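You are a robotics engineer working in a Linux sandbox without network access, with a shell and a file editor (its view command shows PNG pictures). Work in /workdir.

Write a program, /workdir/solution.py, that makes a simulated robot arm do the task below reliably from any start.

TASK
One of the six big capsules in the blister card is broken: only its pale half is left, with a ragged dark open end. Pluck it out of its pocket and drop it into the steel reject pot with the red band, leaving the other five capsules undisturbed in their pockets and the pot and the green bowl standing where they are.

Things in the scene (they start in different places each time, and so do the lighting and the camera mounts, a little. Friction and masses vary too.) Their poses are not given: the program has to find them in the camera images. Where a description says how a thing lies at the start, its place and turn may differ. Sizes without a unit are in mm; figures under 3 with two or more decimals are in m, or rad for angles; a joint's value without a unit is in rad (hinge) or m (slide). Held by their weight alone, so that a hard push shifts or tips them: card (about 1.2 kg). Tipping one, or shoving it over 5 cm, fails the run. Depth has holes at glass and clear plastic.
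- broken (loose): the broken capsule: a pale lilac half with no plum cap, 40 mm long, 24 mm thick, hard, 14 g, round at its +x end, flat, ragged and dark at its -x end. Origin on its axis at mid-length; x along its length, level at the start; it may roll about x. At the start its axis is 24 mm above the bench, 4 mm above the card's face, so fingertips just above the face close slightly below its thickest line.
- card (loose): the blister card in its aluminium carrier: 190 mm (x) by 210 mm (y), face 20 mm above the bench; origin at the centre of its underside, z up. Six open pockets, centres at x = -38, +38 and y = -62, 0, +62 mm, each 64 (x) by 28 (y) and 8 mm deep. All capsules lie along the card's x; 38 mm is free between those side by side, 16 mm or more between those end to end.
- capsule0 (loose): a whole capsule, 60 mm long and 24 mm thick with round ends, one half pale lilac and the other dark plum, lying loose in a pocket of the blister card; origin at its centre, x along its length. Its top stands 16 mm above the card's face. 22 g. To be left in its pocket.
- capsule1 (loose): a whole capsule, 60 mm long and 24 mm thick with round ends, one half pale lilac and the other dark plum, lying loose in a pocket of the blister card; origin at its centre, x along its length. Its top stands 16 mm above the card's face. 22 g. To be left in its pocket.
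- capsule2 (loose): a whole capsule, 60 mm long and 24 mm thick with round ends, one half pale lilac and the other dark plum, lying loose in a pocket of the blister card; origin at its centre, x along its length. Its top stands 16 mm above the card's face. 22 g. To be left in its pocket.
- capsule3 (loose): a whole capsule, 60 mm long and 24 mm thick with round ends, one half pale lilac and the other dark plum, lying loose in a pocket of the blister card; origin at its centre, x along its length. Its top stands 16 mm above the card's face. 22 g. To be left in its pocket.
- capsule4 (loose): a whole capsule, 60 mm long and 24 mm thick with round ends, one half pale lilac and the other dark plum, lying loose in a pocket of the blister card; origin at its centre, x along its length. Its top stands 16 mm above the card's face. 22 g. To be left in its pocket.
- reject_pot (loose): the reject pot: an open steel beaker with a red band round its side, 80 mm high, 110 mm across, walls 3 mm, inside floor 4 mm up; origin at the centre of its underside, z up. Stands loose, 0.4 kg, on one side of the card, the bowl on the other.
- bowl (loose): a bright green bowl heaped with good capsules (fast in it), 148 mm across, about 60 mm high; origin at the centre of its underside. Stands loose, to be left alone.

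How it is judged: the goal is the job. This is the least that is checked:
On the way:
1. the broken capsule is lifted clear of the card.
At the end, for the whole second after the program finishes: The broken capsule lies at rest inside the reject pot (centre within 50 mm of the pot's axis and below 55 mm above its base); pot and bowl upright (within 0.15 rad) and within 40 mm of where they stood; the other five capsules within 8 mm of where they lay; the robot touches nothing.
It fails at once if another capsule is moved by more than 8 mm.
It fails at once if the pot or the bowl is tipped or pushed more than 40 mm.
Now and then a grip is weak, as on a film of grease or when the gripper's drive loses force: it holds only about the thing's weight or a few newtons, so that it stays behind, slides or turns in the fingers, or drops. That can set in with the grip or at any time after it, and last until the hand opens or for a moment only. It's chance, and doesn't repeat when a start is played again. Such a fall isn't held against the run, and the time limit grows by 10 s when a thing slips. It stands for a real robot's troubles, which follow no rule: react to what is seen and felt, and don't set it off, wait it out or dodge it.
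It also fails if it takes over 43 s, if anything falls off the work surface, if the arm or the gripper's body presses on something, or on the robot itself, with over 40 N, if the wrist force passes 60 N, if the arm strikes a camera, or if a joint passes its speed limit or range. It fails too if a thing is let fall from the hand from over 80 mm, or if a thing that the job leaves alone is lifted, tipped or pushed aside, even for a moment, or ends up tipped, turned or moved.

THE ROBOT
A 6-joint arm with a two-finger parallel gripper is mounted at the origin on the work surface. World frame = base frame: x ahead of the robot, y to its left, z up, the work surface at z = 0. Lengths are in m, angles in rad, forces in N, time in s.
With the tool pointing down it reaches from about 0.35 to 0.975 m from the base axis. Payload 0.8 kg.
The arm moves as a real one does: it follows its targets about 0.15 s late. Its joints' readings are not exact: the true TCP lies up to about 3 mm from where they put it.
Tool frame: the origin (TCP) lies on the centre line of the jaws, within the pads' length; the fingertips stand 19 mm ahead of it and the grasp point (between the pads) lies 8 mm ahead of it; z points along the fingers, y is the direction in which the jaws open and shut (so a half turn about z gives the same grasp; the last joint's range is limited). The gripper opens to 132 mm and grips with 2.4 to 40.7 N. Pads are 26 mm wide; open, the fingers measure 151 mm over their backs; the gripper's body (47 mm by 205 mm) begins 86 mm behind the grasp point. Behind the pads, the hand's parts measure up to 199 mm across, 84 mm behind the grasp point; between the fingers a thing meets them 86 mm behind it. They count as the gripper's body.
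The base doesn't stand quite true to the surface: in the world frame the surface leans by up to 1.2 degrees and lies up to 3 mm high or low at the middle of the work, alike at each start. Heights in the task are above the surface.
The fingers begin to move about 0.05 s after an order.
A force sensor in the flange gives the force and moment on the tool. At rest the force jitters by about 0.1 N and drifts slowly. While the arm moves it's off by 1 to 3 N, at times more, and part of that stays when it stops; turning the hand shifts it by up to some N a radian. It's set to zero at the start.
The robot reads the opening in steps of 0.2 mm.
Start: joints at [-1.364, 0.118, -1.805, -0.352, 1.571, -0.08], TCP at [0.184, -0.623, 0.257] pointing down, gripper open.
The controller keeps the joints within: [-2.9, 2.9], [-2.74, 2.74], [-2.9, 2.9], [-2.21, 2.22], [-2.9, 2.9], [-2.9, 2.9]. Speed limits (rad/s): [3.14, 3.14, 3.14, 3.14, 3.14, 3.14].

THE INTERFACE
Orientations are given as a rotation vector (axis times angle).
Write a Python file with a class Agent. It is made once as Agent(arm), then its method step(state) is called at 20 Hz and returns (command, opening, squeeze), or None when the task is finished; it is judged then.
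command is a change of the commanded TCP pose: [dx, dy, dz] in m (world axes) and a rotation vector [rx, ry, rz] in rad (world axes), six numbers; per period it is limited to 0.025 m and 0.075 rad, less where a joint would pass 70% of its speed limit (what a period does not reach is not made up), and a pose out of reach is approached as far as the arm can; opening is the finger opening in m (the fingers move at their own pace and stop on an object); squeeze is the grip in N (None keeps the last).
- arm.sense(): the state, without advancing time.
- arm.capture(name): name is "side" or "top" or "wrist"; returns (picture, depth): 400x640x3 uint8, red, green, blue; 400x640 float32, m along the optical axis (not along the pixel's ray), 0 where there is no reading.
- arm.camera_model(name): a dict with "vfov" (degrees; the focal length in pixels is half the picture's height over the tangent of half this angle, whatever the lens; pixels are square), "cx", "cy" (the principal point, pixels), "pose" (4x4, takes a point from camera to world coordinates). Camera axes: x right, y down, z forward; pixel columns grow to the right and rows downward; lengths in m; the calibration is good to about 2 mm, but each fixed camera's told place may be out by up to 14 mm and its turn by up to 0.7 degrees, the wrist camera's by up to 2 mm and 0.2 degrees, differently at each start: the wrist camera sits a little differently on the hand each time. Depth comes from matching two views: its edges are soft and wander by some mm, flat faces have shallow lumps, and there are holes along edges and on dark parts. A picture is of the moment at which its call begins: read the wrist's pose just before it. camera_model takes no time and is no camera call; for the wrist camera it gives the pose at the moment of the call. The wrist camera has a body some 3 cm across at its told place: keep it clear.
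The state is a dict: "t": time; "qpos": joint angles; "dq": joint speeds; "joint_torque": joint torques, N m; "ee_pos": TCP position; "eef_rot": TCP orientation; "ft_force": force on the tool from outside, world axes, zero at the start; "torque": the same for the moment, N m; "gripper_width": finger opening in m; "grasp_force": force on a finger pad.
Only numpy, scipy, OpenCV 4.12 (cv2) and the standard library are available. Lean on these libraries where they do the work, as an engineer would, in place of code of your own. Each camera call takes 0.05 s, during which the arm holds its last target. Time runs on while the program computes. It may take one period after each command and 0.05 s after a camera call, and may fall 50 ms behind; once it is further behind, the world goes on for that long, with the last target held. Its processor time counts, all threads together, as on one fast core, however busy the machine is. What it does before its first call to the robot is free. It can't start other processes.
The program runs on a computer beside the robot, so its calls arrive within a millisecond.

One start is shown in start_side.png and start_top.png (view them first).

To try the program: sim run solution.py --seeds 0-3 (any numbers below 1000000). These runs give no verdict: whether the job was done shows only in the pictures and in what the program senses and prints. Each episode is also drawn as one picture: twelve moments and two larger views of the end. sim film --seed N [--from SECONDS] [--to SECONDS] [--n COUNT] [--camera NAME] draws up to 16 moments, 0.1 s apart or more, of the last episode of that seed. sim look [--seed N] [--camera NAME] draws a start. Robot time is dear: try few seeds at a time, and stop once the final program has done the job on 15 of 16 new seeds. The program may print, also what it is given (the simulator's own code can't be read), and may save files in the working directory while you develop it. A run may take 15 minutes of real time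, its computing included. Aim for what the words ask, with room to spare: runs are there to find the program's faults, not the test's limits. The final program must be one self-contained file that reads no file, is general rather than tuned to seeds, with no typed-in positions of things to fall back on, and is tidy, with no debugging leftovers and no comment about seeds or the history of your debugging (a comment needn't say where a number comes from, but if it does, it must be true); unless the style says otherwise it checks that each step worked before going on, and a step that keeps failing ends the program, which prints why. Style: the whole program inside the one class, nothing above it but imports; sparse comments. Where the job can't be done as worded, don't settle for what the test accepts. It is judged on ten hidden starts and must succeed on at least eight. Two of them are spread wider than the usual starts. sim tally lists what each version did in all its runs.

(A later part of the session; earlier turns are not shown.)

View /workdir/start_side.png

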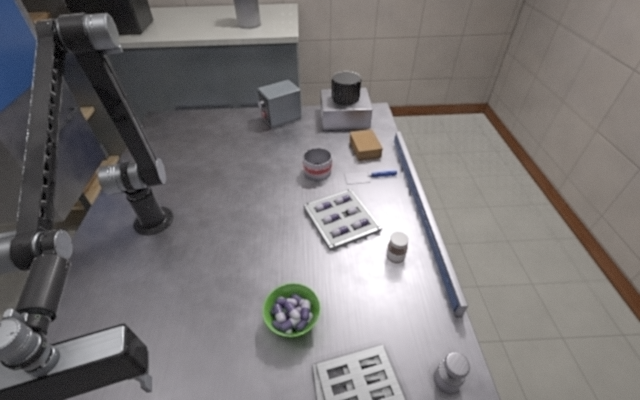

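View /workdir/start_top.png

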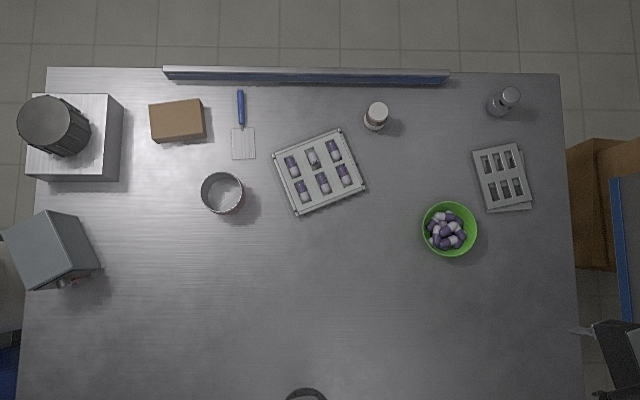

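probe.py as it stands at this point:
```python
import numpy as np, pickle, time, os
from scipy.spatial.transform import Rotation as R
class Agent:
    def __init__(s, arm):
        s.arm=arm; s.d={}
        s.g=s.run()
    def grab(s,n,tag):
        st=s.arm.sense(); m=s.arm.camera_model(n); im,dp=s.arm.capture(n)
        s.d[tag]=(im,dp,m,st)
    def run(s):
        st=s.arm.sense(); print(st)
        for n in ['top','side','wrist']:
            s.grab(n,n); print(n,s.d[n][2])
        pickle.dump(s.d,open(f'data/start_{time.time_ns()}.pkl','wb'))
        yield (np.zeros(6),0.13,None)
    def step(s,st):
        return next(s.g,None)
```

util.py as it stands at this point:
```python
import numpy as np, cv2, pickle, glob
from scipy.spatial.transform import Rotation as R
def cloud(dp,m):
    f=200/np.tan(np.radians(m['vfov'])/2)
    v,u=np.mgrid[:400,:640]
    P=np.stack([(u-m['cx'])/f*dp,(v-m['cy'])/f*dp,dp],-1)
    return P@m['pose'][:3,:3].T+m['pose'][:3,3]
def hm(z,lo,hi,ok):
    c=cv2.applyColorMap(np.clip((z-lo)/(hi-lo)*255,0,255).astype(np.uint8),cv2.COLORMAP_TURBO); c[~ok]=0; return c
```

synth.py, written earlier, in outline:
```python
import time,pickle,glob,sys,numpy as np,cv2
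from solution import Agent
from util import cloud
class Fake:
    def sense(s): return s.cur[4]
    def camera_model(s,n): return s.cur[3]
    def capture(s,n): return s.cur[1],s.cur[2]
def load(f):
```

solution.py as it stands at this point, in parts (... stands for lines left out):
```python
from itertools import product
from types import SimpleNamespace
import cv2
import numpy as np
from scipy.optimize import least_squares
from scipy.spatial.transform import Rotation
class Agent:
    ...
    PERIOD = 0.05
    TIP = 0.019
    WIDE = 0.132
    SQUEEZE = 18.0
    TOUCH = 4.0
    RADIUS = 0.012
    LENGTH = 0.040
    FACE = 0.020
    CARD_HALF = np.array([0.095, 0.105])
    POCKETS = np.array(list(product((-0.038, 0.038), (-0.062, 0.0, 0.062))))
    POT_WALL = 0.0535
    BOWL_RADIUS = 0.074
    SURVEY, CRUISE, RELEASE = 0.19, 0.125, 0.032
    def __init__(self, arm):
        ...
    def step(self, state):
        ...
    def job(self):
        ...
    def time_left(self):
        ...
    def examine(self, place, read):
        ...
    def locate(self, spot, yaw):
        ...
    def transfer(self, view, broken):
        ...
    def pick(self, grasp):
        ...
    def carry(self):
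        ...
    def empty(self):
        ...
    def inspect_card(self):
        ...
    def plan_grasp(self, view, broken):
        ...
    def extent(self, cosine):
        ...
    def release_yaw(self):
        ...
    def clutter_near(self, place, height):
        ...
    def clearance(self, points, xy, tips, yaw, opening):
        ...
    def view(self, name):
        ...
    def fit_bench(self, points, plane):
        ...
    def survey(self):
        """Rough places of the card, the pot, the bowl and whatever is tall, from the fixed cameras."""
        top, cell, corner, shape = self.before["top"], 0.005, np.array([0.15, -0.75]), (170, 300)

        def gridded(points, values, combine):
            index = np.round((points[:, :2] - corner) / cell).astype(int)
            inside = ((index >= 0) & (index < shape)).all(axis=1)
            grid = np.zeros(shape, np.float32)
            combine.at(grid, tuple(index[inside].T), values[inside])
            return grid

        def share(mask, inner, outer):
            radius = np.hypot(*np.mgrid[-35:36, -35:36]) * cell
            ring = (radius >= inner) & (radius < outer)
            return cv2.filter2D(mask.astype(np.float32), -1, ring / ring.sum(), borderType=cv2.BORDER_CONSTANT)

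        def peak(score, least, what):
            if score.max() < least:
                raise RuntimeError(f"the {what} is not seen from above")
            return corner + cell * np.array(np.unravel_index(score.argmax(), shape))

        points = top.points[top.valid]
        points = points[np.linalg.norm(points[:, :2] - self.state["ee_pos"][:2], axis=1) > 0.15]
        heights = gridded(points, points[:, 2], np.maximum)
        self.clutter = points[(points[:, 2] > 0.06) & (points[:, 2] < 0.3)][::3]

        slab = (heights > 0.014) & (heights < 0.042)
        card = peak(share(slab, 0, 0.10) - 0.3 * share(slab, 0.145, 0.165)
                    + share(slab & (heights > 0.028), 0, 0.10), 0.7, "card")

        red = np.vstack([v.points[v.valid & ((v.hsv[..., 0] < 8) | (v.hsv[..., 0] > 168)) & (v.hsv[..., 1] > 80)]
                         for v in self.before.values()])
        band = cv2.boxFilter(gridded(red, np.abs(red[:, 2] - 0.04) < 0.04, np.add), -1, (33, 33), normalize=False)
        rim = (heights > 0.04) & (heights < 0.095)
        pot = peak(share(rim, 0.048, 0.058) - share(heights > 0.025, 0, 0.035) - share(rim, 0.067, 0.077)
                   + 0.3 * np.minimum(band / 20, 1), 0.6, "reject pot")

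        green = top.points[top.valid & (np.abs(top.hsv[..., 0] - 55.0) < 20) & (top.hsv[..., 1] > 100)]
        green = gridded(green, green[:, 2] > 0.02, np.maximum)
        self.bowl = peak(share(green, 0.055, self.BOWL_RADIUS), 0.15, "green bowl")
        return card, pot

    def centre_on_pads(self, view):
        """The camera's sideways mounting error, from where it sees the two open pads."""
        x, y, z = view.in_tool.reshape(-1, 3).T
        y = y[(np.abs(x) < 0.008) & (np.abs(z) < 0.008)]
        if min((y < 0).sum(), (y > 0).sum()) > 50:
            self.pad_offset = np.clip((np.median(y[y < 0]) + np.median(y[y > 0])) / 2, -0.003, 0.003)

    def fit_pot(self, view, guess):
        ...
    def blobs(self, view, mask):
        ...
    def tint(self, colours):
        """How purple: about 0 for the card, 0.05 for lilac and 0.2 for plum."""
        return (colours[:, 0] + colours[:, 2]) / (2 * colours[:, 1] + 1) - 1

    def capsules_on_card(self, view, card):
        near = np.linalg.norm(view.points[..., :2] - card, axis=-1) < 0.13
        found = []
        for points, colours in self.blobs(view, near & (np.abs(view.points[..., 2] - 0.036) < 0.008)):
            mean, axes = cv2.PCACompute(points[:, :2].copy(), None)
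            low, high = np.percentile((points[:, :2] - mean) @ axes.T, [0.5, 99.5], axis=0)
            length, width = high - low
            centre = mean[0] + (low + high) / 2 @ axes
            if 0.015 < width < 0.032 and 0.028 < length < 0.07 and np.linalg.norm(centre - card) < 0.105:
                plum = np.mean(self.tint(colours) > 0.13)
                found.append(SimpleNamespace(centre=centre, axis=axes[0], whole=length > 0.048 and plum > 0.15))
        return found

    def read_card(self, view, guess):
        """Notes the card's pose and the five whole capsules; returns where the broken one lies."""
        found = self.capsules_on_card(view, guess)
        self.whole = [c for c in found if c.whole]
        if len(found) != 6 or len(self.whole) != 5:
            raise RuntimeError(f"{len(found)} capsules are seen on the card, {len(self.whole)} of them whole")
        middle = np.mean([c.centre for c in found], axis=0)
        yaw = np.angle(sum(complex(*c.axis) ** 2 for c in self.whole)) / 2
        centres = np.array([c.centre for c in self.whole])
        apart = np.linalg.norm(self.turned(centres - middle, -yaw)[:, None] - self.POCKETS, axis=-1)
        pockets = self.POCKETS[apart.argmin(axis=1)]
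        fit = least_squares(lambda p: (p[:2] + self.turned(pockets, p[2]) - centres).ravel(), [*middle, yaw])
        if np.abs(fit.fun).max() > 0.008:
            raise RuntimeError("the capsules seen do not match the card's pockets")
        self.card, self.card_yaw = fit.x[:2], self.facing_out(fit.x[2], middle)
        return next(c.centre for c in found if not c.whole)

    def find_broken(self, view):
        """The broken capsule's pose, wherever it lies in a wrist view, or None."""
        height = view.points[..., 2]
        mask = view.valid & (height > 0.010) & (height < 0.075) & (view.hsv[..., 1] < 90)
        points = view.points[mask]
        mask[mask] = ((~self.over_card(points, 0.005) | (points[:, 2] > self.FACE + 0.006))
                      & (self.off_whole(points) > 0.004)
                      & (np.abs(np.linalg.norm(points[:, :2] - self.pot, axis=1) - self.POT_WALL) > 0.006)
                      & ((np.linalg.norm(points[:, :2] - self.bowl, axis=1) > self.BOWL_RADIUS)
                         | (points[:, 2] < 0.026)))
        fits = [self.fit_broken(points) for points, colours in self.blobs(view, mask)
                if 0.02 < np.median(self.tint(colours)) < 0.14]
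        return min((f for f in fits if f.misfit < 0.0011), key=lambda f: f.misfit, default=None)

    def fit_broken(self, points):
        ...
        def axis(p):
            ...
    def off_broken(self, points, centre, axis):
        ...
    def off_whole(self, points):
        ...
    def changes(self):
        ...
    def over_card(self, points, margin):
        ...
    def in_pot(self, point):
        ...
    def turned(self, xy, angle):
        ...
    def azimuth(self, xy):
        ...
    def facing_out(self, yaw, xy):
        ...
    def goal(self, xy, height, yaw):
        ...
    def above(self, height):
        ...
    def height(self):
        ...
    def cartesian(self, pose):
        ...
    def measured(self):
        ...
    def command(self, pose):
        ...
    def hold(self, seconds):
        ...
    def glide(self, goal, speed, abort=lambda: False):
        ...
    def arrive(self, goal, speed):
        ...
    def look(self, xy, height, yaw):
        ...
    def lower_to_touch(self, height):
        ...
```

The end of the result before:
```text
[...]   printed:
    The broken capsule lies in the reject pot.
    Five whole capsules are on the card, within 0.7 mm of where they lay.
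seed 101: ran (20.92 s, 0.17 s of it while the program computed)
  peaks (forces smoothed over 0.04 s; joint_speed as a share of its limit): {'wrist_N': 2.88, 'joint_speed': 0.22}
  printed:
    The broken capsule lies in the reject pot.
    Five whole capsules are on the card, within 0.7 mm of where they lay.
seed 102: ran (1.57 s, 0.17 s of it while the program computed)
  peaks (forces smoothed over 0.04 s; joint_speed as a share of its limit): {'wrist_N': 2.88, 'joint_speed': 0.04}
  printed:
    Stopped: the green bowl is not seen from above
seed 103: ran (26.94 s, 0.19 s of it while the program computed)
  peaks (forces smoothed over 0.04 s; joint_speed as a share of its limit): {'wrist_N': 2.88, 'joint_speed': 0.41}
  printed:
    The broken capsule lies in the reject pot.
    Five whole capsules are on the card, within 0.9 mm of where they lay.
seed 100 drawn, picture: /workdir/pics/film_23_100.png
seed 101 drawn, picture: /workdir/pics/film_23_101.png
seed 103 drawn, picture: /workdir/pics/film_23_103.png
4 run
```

```bash
cd /workdir; sim run probe.py --seeds 102 >/dev/null; python3 - <<'E'
from util import *
fs=sorted(glob.glob('data/start*'))
for f in fs:
    d=pickle.load(open(f,'rb')); im,dp,m,st=d['top']; hsv=cv2.cvtColor(im,cv2.COLOR_RGB2HSV); P=cloud(dp,m)
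    g=(abs(hsv[...,0]-55.)<25)&(hsv[...,1]>60)&(P[...,2]>0)
    print(g.sum(),(g&(dp>0)).sum(),np.percentile(hsv[g],[10,50,90],axis=0).T.tolist())
cv2.imwrite('m.png',np.hstack([im[...,::-1],hm(P[...,2],-0.03,0.1,dp>0)]))
E
```

View /workdir/m.png

```text
1344 1318 [[49.0, 50.0, 52.0], [73.0, 117.0, 137.0], [66.0, 110.5, 153.0]]
1285 1261 [[49.0, 50.0, 53.0], [74.0, 119.0, 141.0], [61.0, 98.0, 134.0]]
1541 1487 [[48.0, 49.0, 51.0], [71.0, 120.0, 144.0], [58.0, 94.0, 132.0]]
1319 1292 [[50.0, 51.0, 54.0], [77.0, 120.0, 142.0], [47.0, 88.0, 116.0]]
1189 1146 [[49.0, 50.0, 53.0], [75.0, 118.0, 137.0], [70.0, 122.0, 157.0]]
1208 1166 [[49.0, 50.0, 52.0], [74.7, 117.0, 140.29999999999995], [57.0, 84.0, 124.0]]
796 791 [[50.0, 52.0, 53.0], [64.0, 80.0, 98.0], [80.0, 94.0, 113.0]]
```

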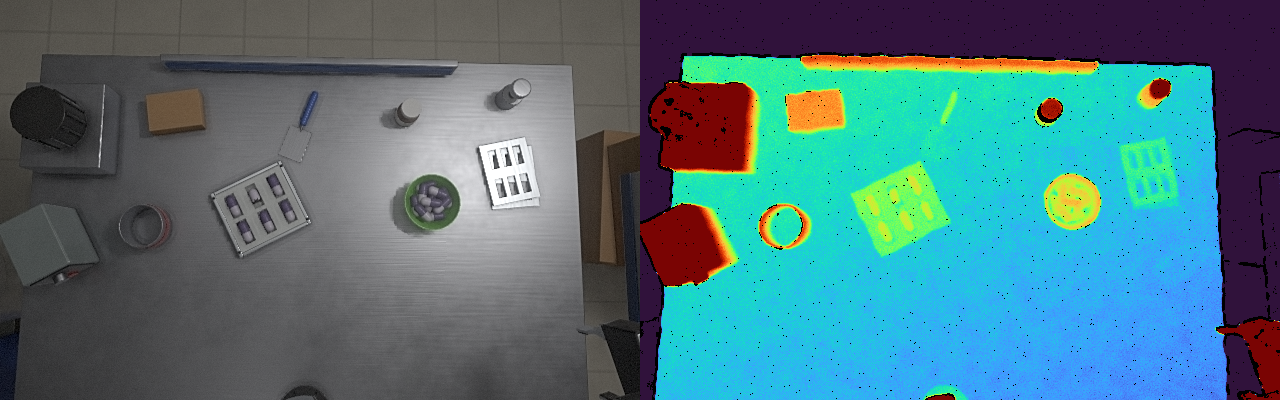

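```bash
cd /workdir; python3 - <<'E'
s=open('solution.py').read()
def rep(a,b,n=1):
    global s
    assert s.count(a)==n,(a,s.count(a))
    s=s.replace(a,b)
i=s.index('        red = np.vstack('); j=s.index('    def centre_on_pads(')
s=s[:i]+'''        rim = (heights > 0.04) & (heights < 0.095)
        pot = peak(share(rim, 0.048, 0.058) - share(heights > 0.025, 0, 0.035) - share(rim, 0.067, 0.077)
                   + 0.3 * coloured(hue=178), 0.6, "reject pot")

        heap = (heights > 0.02) & (heights < 0.075)
        self.bowl = peak(share(heap, 0, self.BOWL_RADIUS) - 0.5 * share(heap, 0.08, 0.095)
                         - share(slab & ~(heights > 0.028), 0, 0.05) + 0.5 * coloured(hue=52), 0.5, "green bowl")
        return card, pot

'''+s[j:]
rep('''        def peak(score, least, what):''','''        def coloured(hue):
            """From 0 to 1 by how much of the hue stands near each cell."""
            points = np.vstack([v.points[v.valid & (np.abs((v.hsv[..., 0] + 90.0 - hue) % 180 - 90) < 10)
                                         & (v.hsv[..., 1] > 50)] for v in self.before.values()])
            votes = gridded(points, (points[:, 2] > 0.01) & (points[:, 2] < 0.07), np.add)
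            return np.minimum(cv2.boxFilter(votes, -1, (33, 33), normalize=False) / 30, 1)

        def peak(score, least, what):''')
rep('''                plum = np.mean(self.tint(colours) > 0.13)
                found.append(SimpleNamespace(centre=centre, axis=axes[0], whole=length > 0.048 and plum > 0.15))
''','''                found.append(SimpleNamespace(centre=centre, axis=axes[0], whole=length > 0.048,
                                             tint=self.tint(colours)))
''')
rep('''        """How purple: about 0 for the card, 0.05 for lilac and 0.2 for plum."""
        return (colours[:, 0] + colours[:, 2]) / (2 * colours[:, 1] + 1) - 1
''','''        """How purple a patch is: about 0 for grey, 0.05 for lilac and 0.2 for plum."""
        return np.median((colours[:, 0] + colours[:, 2]) / (2 * colours[:, 1] + 1) - 1)
''')
rep('''        return next(c.centre for c in found if not c.whole)
''','''        broken = next(c for c in found if not c.whole)
        self.lilac = broken.tint
        return broken.centre
''')
rep("if 0.02 < np.median(self.tint(colours)) < 0.14]","if abs(self.tint(colours) - self.lilac) < 0.04]")
rep("(view.hsv[..., 1] < 90)","(view.hsv[..., 1] < 70)")
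rep('''"""Notes the card's pose and the five whole capsules; returns where the broken one lies."""''','''"""Notes the card's pose, the whole capsules and the broken one's colour; returns where that lies."""''')
open('solution.py','w').write(s)
E
cat > surv.py <<'E'
import pickle,glob,numpy as np,cv2
src=open('solution.py').read().replace("            if score.max() < least:","            i=np.unravel_index(score.argmax(),shape); o=score.copy(); o[max(i[0]-20,0):i[0]+21,max(i[1]-20,0):i[1]+21]=-9; print('  %s %.2f (next %.2f)'%(what,score.max(),o.max()),corner+cell*np.array(i),end='')\n            if score.max() < least:")
ns={};exec(src,ns)
from synth import Fake
for f in sorted(glob.glob('data/start*')+glob.glob('data/run*')):
    d=pickle.load(open(f,'rb')); sh=d['shots'][:2] if 'shots' in d else [(n,*d[n]) for n in('top','side')]
    arm=Fake(); a=ns['Agent'](arm); a.state=sh[0][4]; a.before={}
    for x in sh: arm.cur=x; a.before[x[0]]=a.view(x[0])
    a.survey(); print()
E
python3 surv.py; rm -f pics/look_*; for s in $(seq 200 223); do sim look --seed $s --camera top; done > looks.txt; python3 -c "
import cv2,numpy as np
im=[cv2.resize(cv2.imread(l.split()[-1]),(400,250),interpolation=cv2.INTER_AREA) for l in open('looks.txt')]
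cv2.imwrite('m.png',np.vstack([np.hstack(im[i:i+4]) for i in range(0,24,4)]))"
```

View /workdir/m.png

```text
  card 1.21 (next 0.57) [0.45 0.14]  reject pot 1.20 (next 0.36) [ 0.355 -0.22 ]  green bowl 1.44 (next 0.88) [0.575 0.345]
  card 1.21 (next 0.54) [ 0.63  -0.135]  reject pot 1.23 (next 0.36) [0.415 0.315]  green bowl 1.43 (next 0.81) [ 0.48  -0.385]
  card 1.19 (next 0.55) [0.56 0.08]  reject pot 1.23 (next 0.39) [ 0.485 -0.37 ]  green bowl 1.43 (next 0.80) [0.53  0.335]
  card 1.21 (next 0.57) [0.63 0.  ]  reject pot 1.16 (next 0.38) [ 0.425 -0.22 ]  green bowl 1.43 (next 0.80) [0.48  0.365]
  card 1.19 (next 0.59) [ 0.535 -0.11 ]  reject pot 1.20 (next 0.38) [0.65  0.255]  green bowl 1.42 (next 0.80) [ 0.595 -0.39 ]
  card 1.19 (next 0.54) [ 0.605 -0.055]  reject pot 1.17 (next 0.36) [0.55  0.395]  green bowl 1.43 (next 0.79) [ 0.525 -0.335]
  card 1.20 (next 0.57) [0.5  0.08]  reject pot 1.19 (next 0.37) [0.485 0.435]  green bowl 1.46 (next 0.82) [ 0.465 -0.365]
  card 1.21 (next 0.57) [0.45 0.14]  reject pot 1.20 (next 0.36) [ 0.355 -0.22 ]  green bowl 1.44 (next 0.88) [0.575 0.345]
  card 1.21 (next 0.57) [0.63 0.  ]  reject pot 1.16 (next 0.38) [ 0.425 -0.22 ]  green bowl 1.43 (next 0.80) [0.48  0.365]
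  card 1.21 (next 0.57) [0.45 0.14]  reject pot 1.20 (next 0.36) [ 0.355 -0.22 ]  green bowl 1.44 (next 0.88) [0.575 0.345]
  card 1.19 (next 0.59) [ 0.535 -0.11 ]  reject pot 1.20 (next 0.38) [0.65  0.255]  green bowl 1.42 (next 0.80) [ 0.595 -0.39 ]
  card 1.19 (next 0.54) [ 0.605 -0.055]  reject pot 1.17 (next 0.36) [0.55  0.395]  green bowl 1.43 (next 0.79) [ 0.525 -0.335]
  card 1.21 (next 0.54) [ 0.63  -0.135]  reject pot 1.23 (next 0.36) [0.415 0.315]  green bowl 1.43 (next 0.81) [ 0.48  -0.385]
  card 1.19 (next 0.55) [0.56 0.08]  reject pot 1.23 (next 0.39) [ 0.485 -0.37 ]  green bowl 1.43 (next 0.80) [0.53  0.335]
  card 1.21 (next 0.57) [0.63 0.  ]  reject pot 1.16 (next 0.38) [ 0.425 -0.22 ]  green bowl 1.43 (next 0.80) [0.48  0.365]
  card 1.18 (next 0.56) [0.54 0.13]  reject pot 1.19 (next 0.38) [0.48  0.425]  green bowl 1.45 (next 0.80) [ 0.56  -0.325]
```

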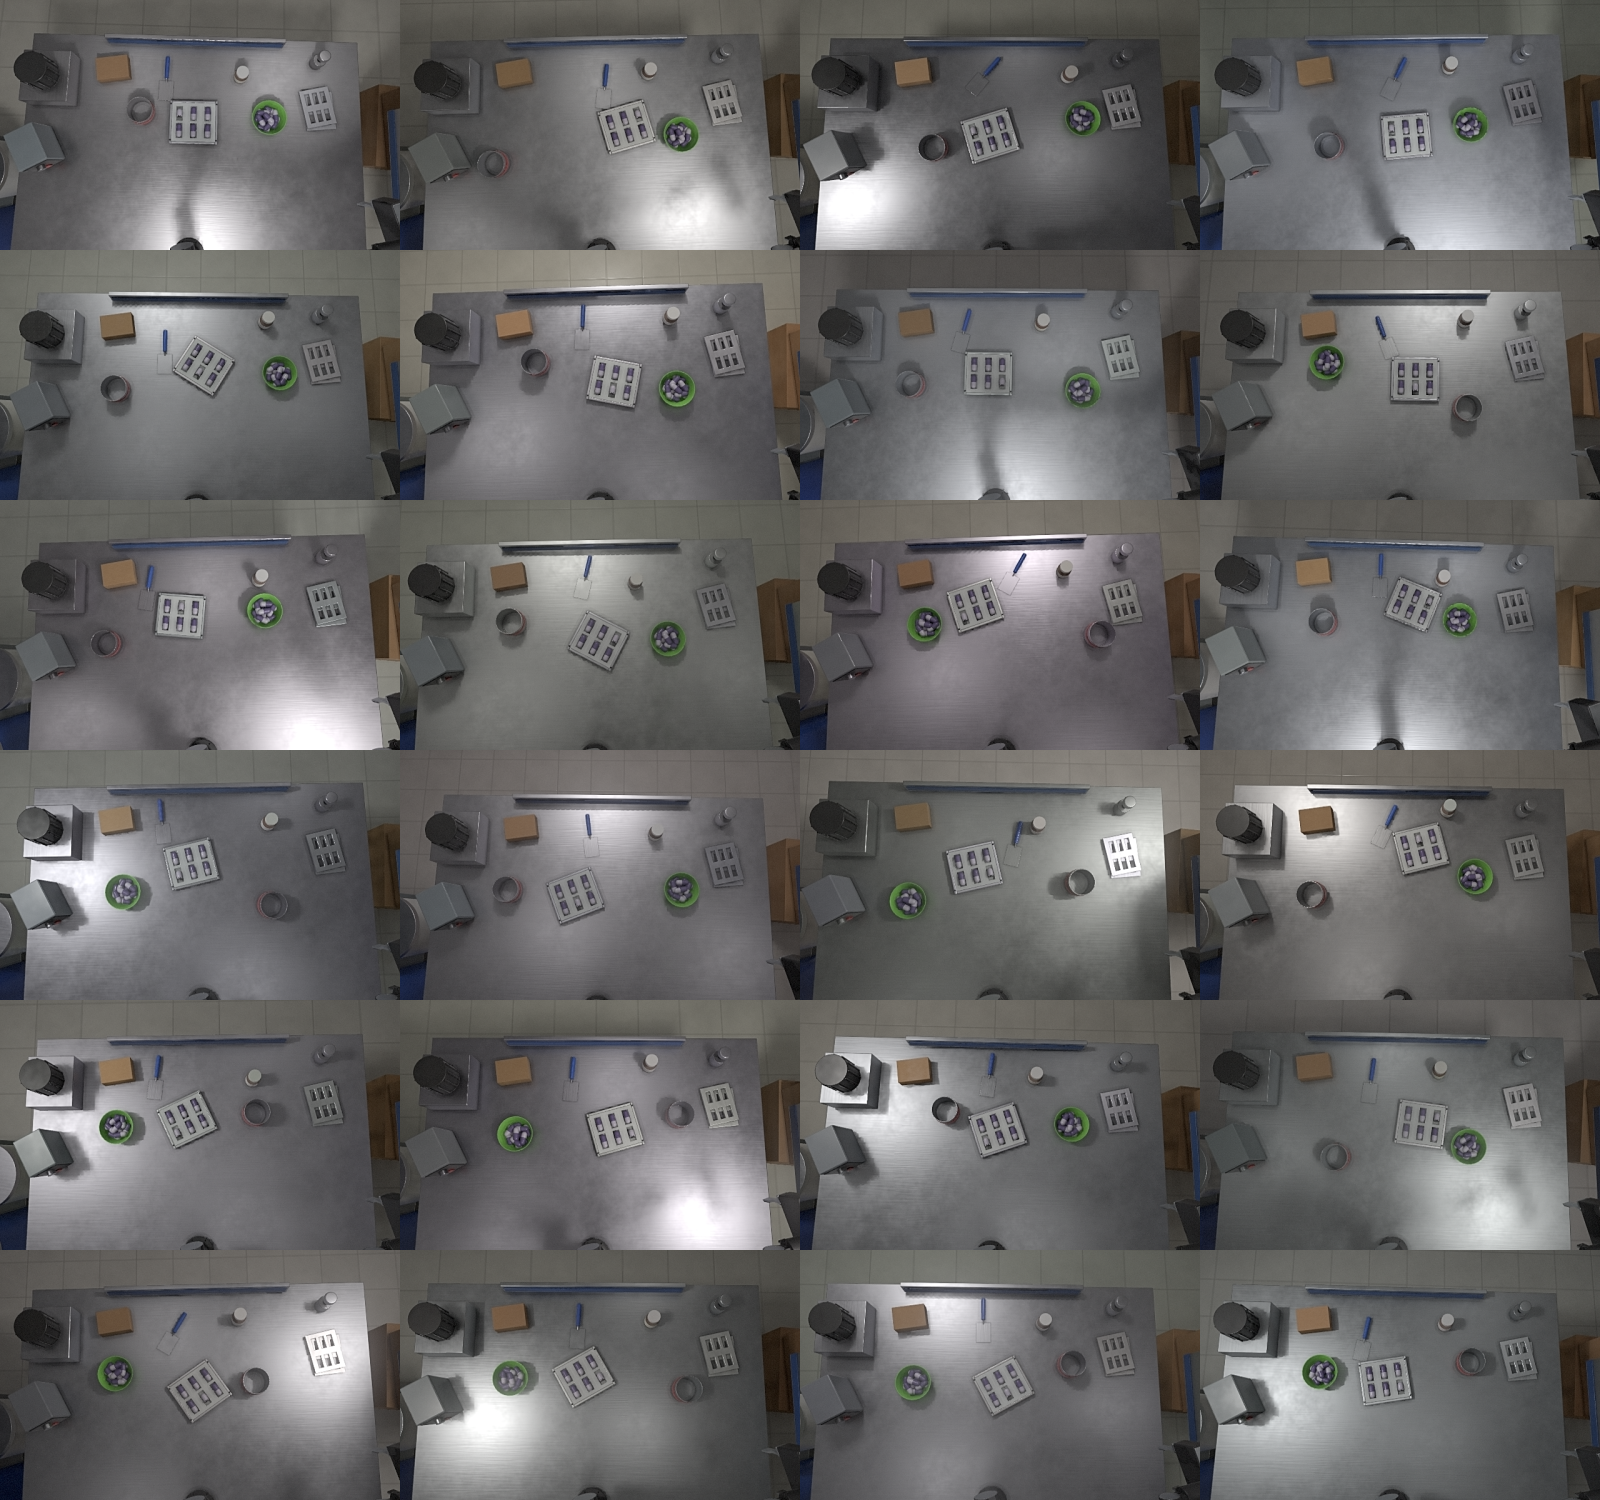

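```bash
cd /workdir; sim run solution.py --seeds 102;  sim run solution.py --seeds 200-203
```

```text
seed 102: ran (23.25 s)
  peaks (forces smoothed over 0.04 s; joint_speed as a share of its limit): {'wrist_N': 5.49, 'joint_speed': 0.21}
  printed:
    The broken capsule lies in the reject pot.
    Five whole capsules are on the card, within 1.5 mm of where they lay.
seed 102 drawn, picture: /workdir/pics/film_25_102.png
1 run
seed 200: ran (21.07 s, 0.27 s of it while the program computed)
  peaks (forces smoothed over 0.04 s; joint_speed as a share of its limit): {'wrist_N': 2.88, 'joint_speed': 0.21}
  printed:
    The broken capsule lies in the reject pot.
    Five whole capsules are on the card, within 0.9 mm of where they lay.
seed 201: ran (28.11 s, 0.31 s of it while the program computed)
  peaks (forces smoothed over 0.04 s; joint_speed as a share of its limit): {'wrist_N': 2.88, 'joint_speed': 0.3}
  printed:
    The broken capsule lies in the reject pot.
    Five whole capsules are on the card, within 0.9 mm of where they lay.
seed 202: ran (21.59 s, 0.19 s of it while the program computed)
  peaks (forces smoothed over 0.04 s; joint_speed as a share of its limit): {'wrist_N': 2.88, 'joint_speed': 0.21}
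  printed:
    The broken capsule lies in the reject pot.
    Five whole capsules are on the card, within 0.5 mm of where they lay.
seed 203: ran (23.37 s, 0.38 s of it while the program computed)
  peaks (forces smoothed over 0.04 s; joint_speed as a share of its limit): {'wrist_N': 4.69, 'joint_speed': 0.21}
  printed:
    The broken capsule lies in the reject pot.
    Five whole capsules are on the card, within 0.6 mm of where they lay.
seed 200 drawn, picture: /workdir/pics/film_29_200.png
seed 201 drawn, picture: /workdir/pics/film_29_201.png
seed 202 drawn, picture: /workdir/pics/film_29_202.png
seed 203 drawn, picture: /workdir/pics/film_29_203.png
4 run
```

View /workdir/pics/film_29_201.png

```bash
cd /workdir; sim run solution.py --seeds 204-209
```

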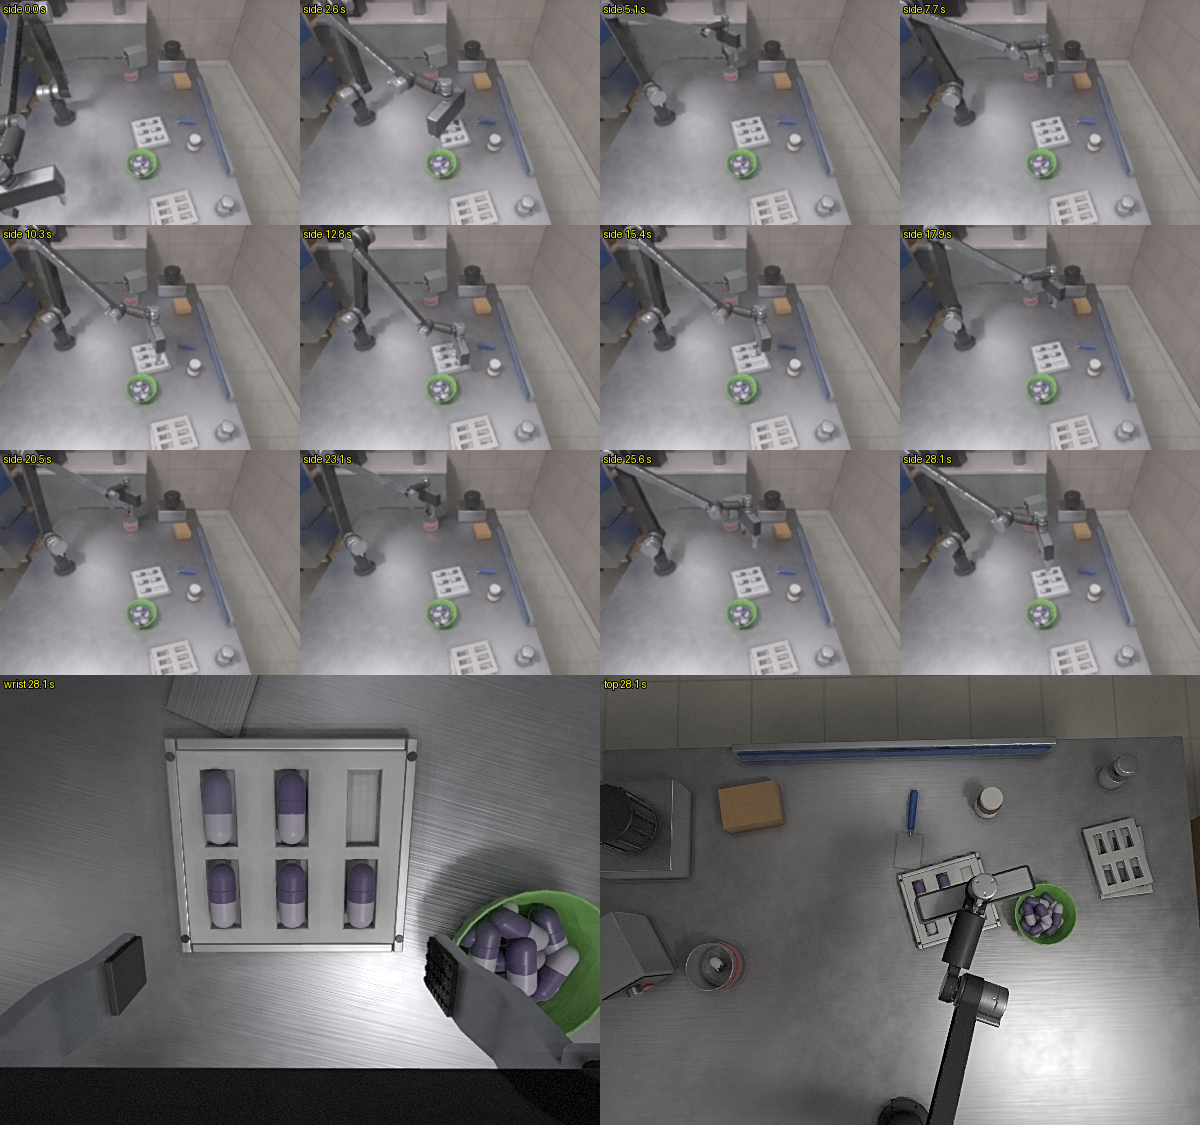

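```text
seed 204: ran (23.72 s, 0.22 s of it while the program computed)
  peaks (forces smoothed over 0.04 s; joint_speed as a share of its limit): {'wrist_N': 2.88, 'joint_speed': 0.36}
  printed:
    The broken capsule lies in the reject pot.
    Five whole capsules are on the card, within 1.1 mm of where they lay.
seed 205: ran (23.67 s, 0.37 s of it while the program computed)
  peaks (forces smoothed over 0.04 s; joint_speed as a share of its limit): {'wrist_N': 2.88, 'joint_speed': 0.21}
  printed:
    The broken capsule lies in the reject pot.
    Five whole capsules are on the card, within 0.7 mm of where they lay.
seed 206: ran (24.29 s, 0.19 s of it while the program computed)
  peaks (forces smoothed over 0.04 s; joint_speed as a share of its limit): {'wrist_N': 2.88, 'joint_speed': 0.21}
  printed:
    The broken capsule lies in the reject pot.
    Five whole capsules are on the card, within 1.0 mm of where they lay.
seed 207: ran (19.62 s, 0.23 s of it while the program computed)
  peaks (forces smoothed over 0.04 s; joint_speed as a share of its limit): {'wrist_N': 2.88, 'joint_speed': 0.21}
  printed:
    The broken capsule lies in the reject pot.
    Five whole capsules are on the card, within 0.8 mm of where they lay.
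seed 208: ran (23.75 s, 0.25 s of it while the program computed)
  peaks (forces smoothed over 0.04 s; joint_speed as a share of its limit): {'wrist_N': 2.88, 'joint_speed': 0.21}
  printed:
    The broken capsule lies in the reject pot.
    Five whole capsules are on the card, within 0.8 mm of where they lay.
seed 209: ran (30.6 s)
  peaks (forces smoothed over 0.04 s; joint_speed as a share of its limit): {'wrist_N': 2.88, 'joint_speed': 0.21}
  printed:
    The capsule slipped from the fingers; looking for it.
    The broken capsule lies in the reject pot.
    Five whole capsules are on the card, within 1.0 mm of where they lay.
seed 204 drawn, picture: /workdir/pics/film_35_204.png
seed 205 drawn, picture: /workdir/pics/film_35_205.png
seed 206 drawn, picture: /workdir/pics/film_35_206.png
seed 207 drawn, picture: /workdir/pics/film_35_207.png
seed 208 drawn, picture: /workdir/pics/film_35_208.png
seed 209 drawn, picture: /workdir/pics/film_35_209.png
6 run
```

```bash
cd /workdir; sim run solution.py --seeds 210-215; sim tally; python3 - <<'E'
import cv2,glob,numpy as np
t=[]
for s in range(200,216):
    im=cv2.imread(sorted(glob.glob(f'pics/film_*_{s}.png'))[-1]); c=im[720:1080,680:1160].copy(); cv2.putText(c,str(s),(5,350),0,0.8,(0,255,255),2); t.append(c)
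cv2.imwrite('m.png',np.vstack([np.hstack(t[i:i+4]) for i in range(0,16,4)]))
E
```

View /workdir/pics/film_35_209.png

View /workdir/m.png

```text
seed 210: ran (24.66 s, 0.91 s of it while the program computed)
  peaks (forces smoothed over 0.04 s; joint_speed as a share of its limit): {'wrist_N': 2.88, 'joint_speed': 0.22}
  printed:
    The broken capsule lies in the reject pot.
    Five whole capsules are on the card, within 0.6 mm of where they lay.
seed 211: ran (25.15 s, 0.85 s of it while the program computed)
  peaks (forces smoothed over 0.04 s; joint_speed as a share of its limit): {'wrist_N': 2.88, 'joint_speed': 0.21}
  printed:
    The broken capsule lies in the reject pot.
    Five whole capsules are on the card, within 0.8 mm of where they lay.
seed 212: ran (22.59 s, 1.09 s of it while the program computed)
  peaks (forces smoothed over 0.04 s; joint_speed as a share of its limit): {'wrist_N': 2.88, 'joint_speed': 0.22}
  printed:
    The broken capsule lies in the reject pot.
    Five whole capsules are on the card, within 1.0 mm of where they lay.
seed 213: ran (23.83 s, 0.43 s of it while the program computed)
  peaks (forces smoothed over 0.04 s; joint_speed as a share of its limit): {'wrist_N': 2.88, 'joint_speed': 0.21}
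  printed:
    The broken capsule lies in the reject pot.
    Five whole capsules are on the card, within 1.0 mm of where they lay.
seed 214: ran (21.51 s, 0.06 s of it while the program computed)
  peaks (forces smoothed over 0.04 s; joint_speed as a share of its limit): {'wrist_N': 3.04, 'joint_speed': 0.23}
  printed:
    The broken capsule lies in the reject pot.
    Five whole capsules are on the card, within 0.7 mm of where they lay.
seed 215: ran (26.0 s, 0.05 s of it while the program computed)
  peaks (forces smoothed over 0.04 s; joint_speed as a share of its limit): {'wrist_N': 2.88, 'joint_speed': 0.24}
  printed:
    The broken capsule lies in the reject pot.
    Five whole capsules are on the card, within 0.8 mm of where they lay.
seed 210 drawn, picture: /workdir/pics/film_41_210.png
seed 211 drawn, picture: /workdir/pics/film_41_211.png
seed 212 drawn, picture: /workdir/pics/film_41_212.png
seed 213 drawn, picture: /workdir/pics/film_41_213.png
seed 214 drawn, picture: /workdir/pics/film_41_214.png
seed 215 drawn, picture: /workdir/pics/film_41_215.png
6 run
versions 1-1: 7 runs
version 2, probe2.py: 2 runs, on seeds 2-3; peak wrist force 0 N, highest fall 0 mm, largest shift of a thing to be left alone 0 mm
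version 3, probe2.py: 2 runs, on seeds 2-3; peak wrist force 3 N, highest fall 0 mm, largest shift of a thing to be left alone 0 mm
version 4, dev.py: 2 runs, on seeds 0-1; peak wrist force 5 N, highest fall 10 mm, largest shift of a thing to be left alone 1 mm
version 5, drop.py: 1 runs, on seeds 4; peak wrist force 4 N, highest fall 66 mm, largest shift of a thing to be left alone 0 mm
version 6, drop.py: 1 runs, on seeds 5; peak wrist force 3 N, highest fall 82 mm, largest shift of a thing to be left alone 0 mm
version 7, drop.py: 1 runs, on seeds 3; peak wrist force 3 N, highest fall 65 mm, largest shift of a thing to be left alone 6 mm
version 8, drop.py: 1 runs, on seeds 2; peak wrist force 3 N, highest fall 49 mm, largest shift of a thing to be left alone 0 mm
version 9, drop.py: 1 runs, on seeds 6; peak wrist force 3 N, highest fall 81 mm, largest shift of a thing to be left alone 0 mm
version 10, drop.py: 1 runs, on seeds 1; peak wrist force 3 N, highest fall 9 mm, largest shift of a thing to be left alone 0 mm
version 11, drop.py: 1 runs, on seeds 5; peak wrist force 3 N, highest fall 12 mm, largest shift of a thing to be left alone 0 mm
version 12, solution.py: 4 runs, on seeds 100-103; peak wrist force 3 N, highest fall 11 mm, largest shift of a thing to be left alone 0 mm
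version 13, solution.py as it stands: 17 runs, on seeds 102,200-215; peak wrist force 6 N, highest fall 14 mm, largest shift of a thing to be left alone 0 mm
```

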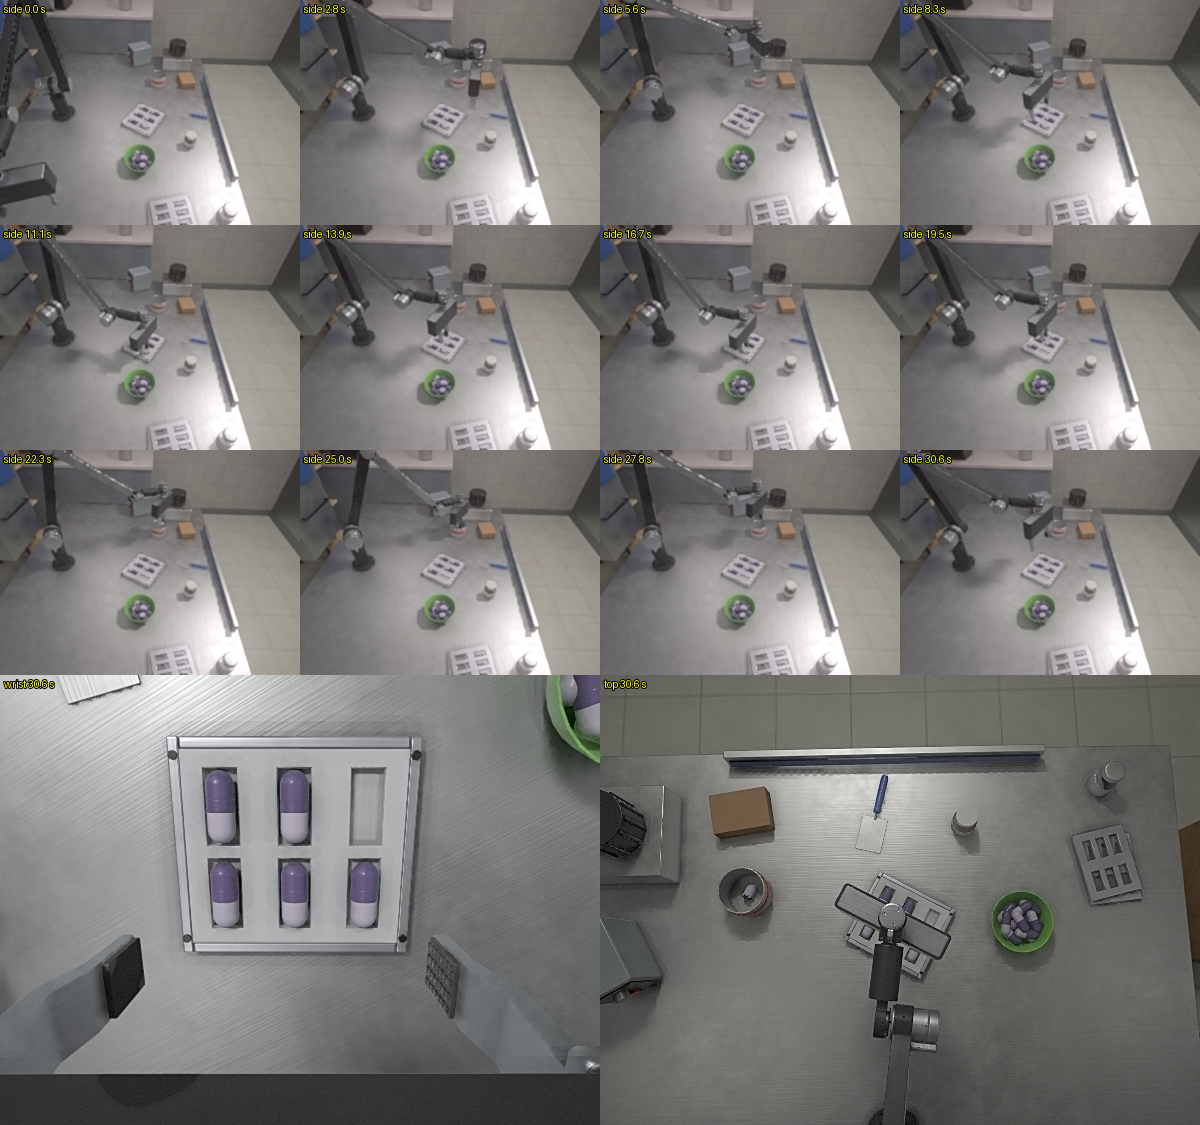

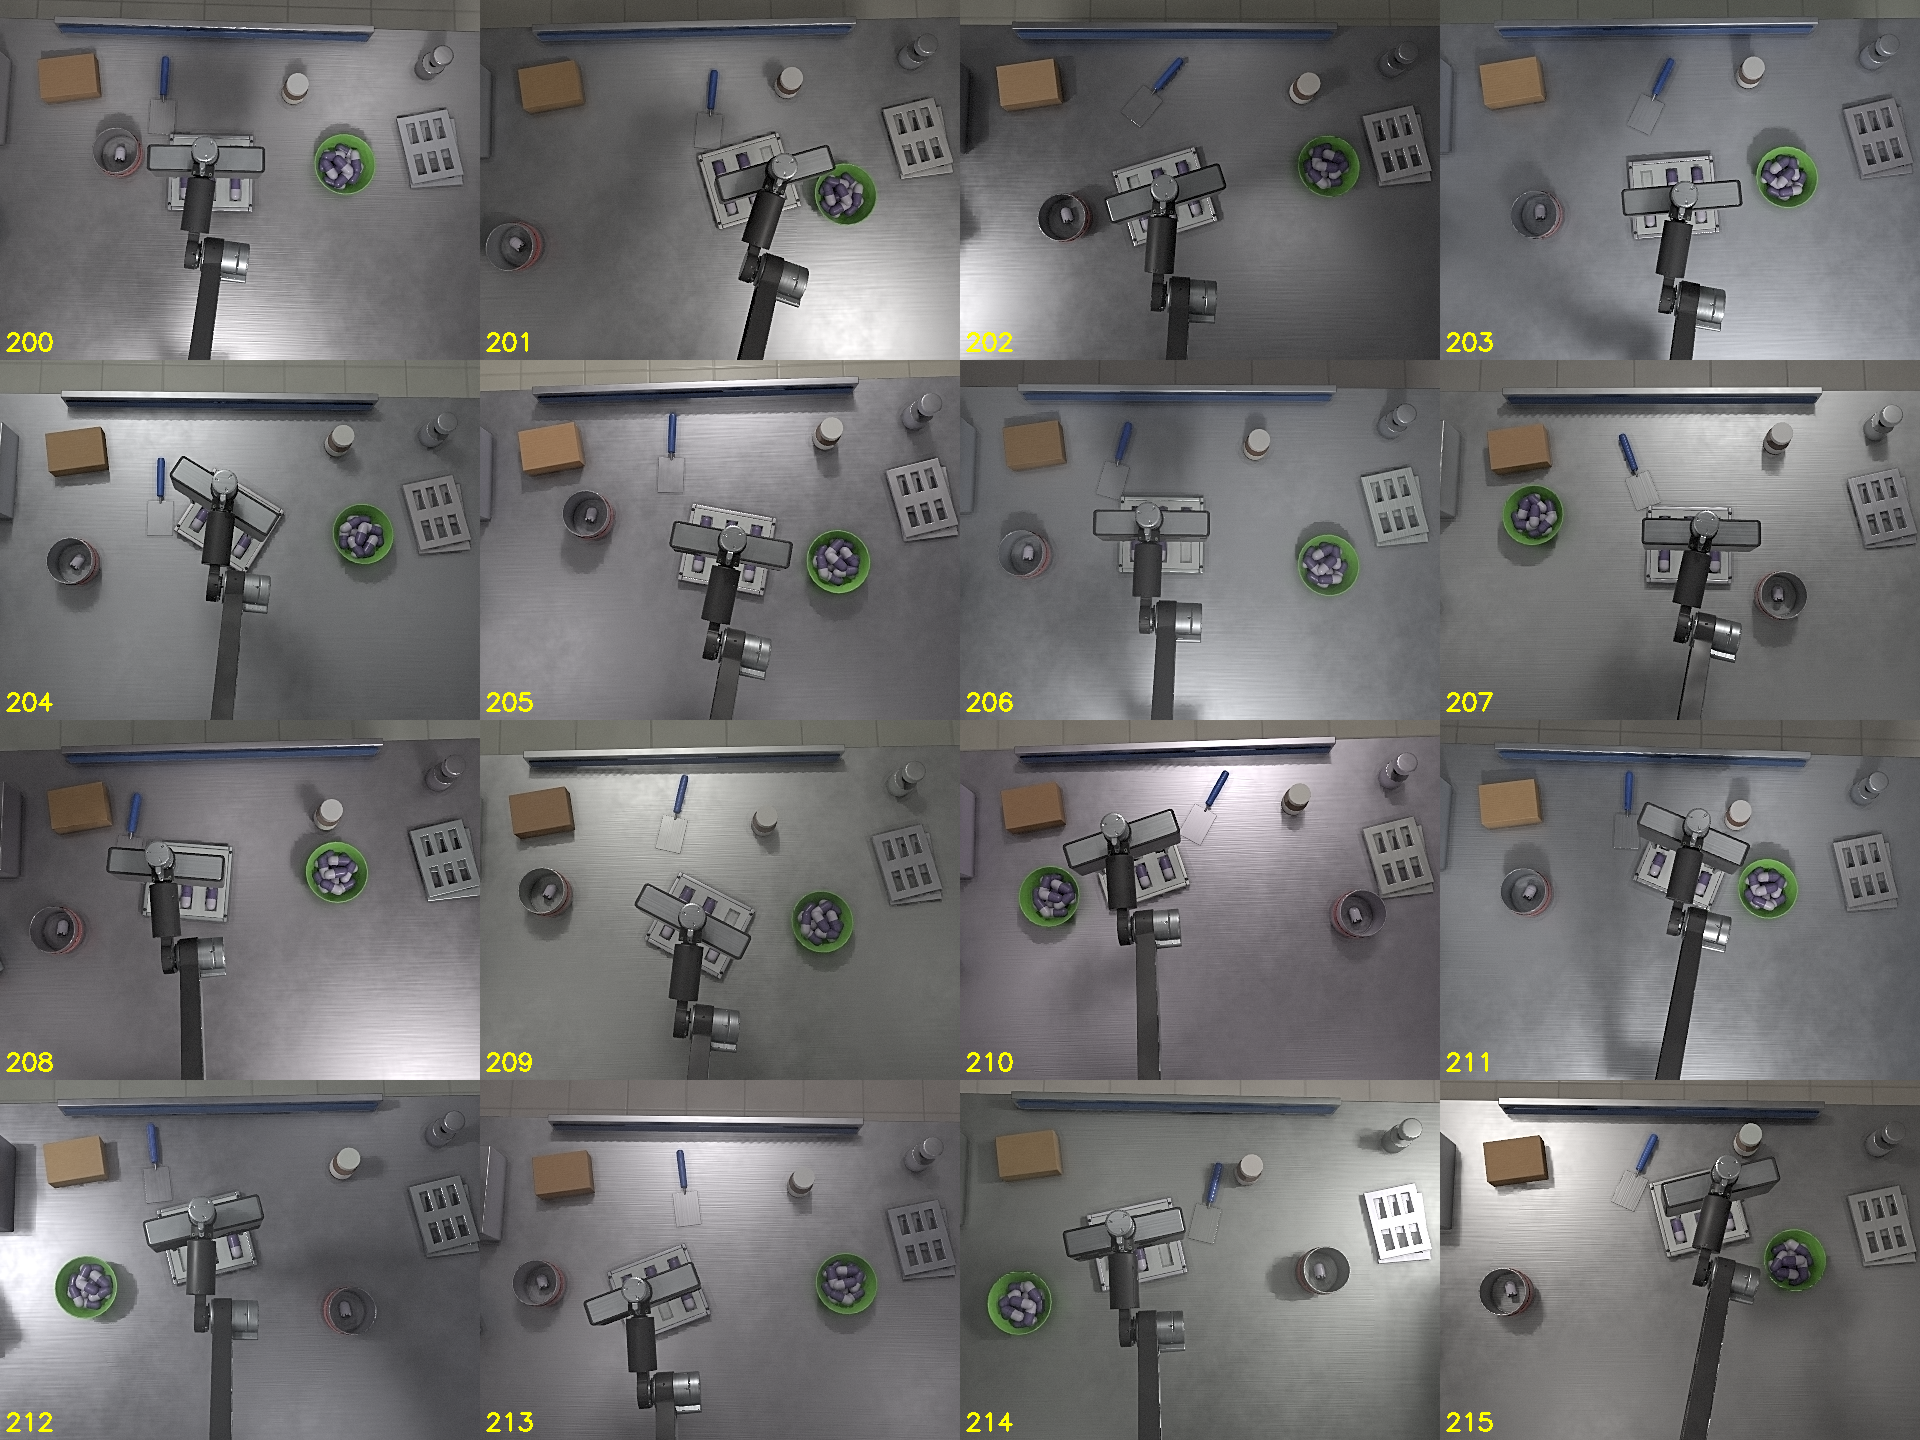

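```bash
cd /workdir; grep -nEi 'seed|debug|open\(|pickle' solution.py; grep -n '#' solution.py; grep -nE '^[^ ]' solution.py; wc -l solution.py; mkdir -p dev && mv probe*.py dev.py drop*.py dev_tail.py offline.py synth.py surv.py showlog.py util.py looks.txt m*.png data dev/; rm -rf __pycache__; ls; sim tally | tail -1
```

```text
48:    # ---- the job
58:        # The arm sags at the start; only once it has settled does its pose show the commanded one.
180:    # ---- grasp planning
240:    # ---- perception
456:    # ---- motion: a pose is (reach, azimuth, z, yaw, tilt about x, tilt about y)
1:from itertools import product
2:from types import SimpleNamespace
4:import cv2
5:import numpy as np
6:from scipy.optimize import least_squares
7:from scipy.spatial.transform import Rotation
10:class Agent:
553 solution.py
dev
pics
solution.py
start_side.png
start_top.png
version 13, solution.py as it stands: 17 runs, on seeds 102,200-215; peak wrist force 6 N, highest fall 14 mm, largest shift of a thing to be left alone 0 mm
```

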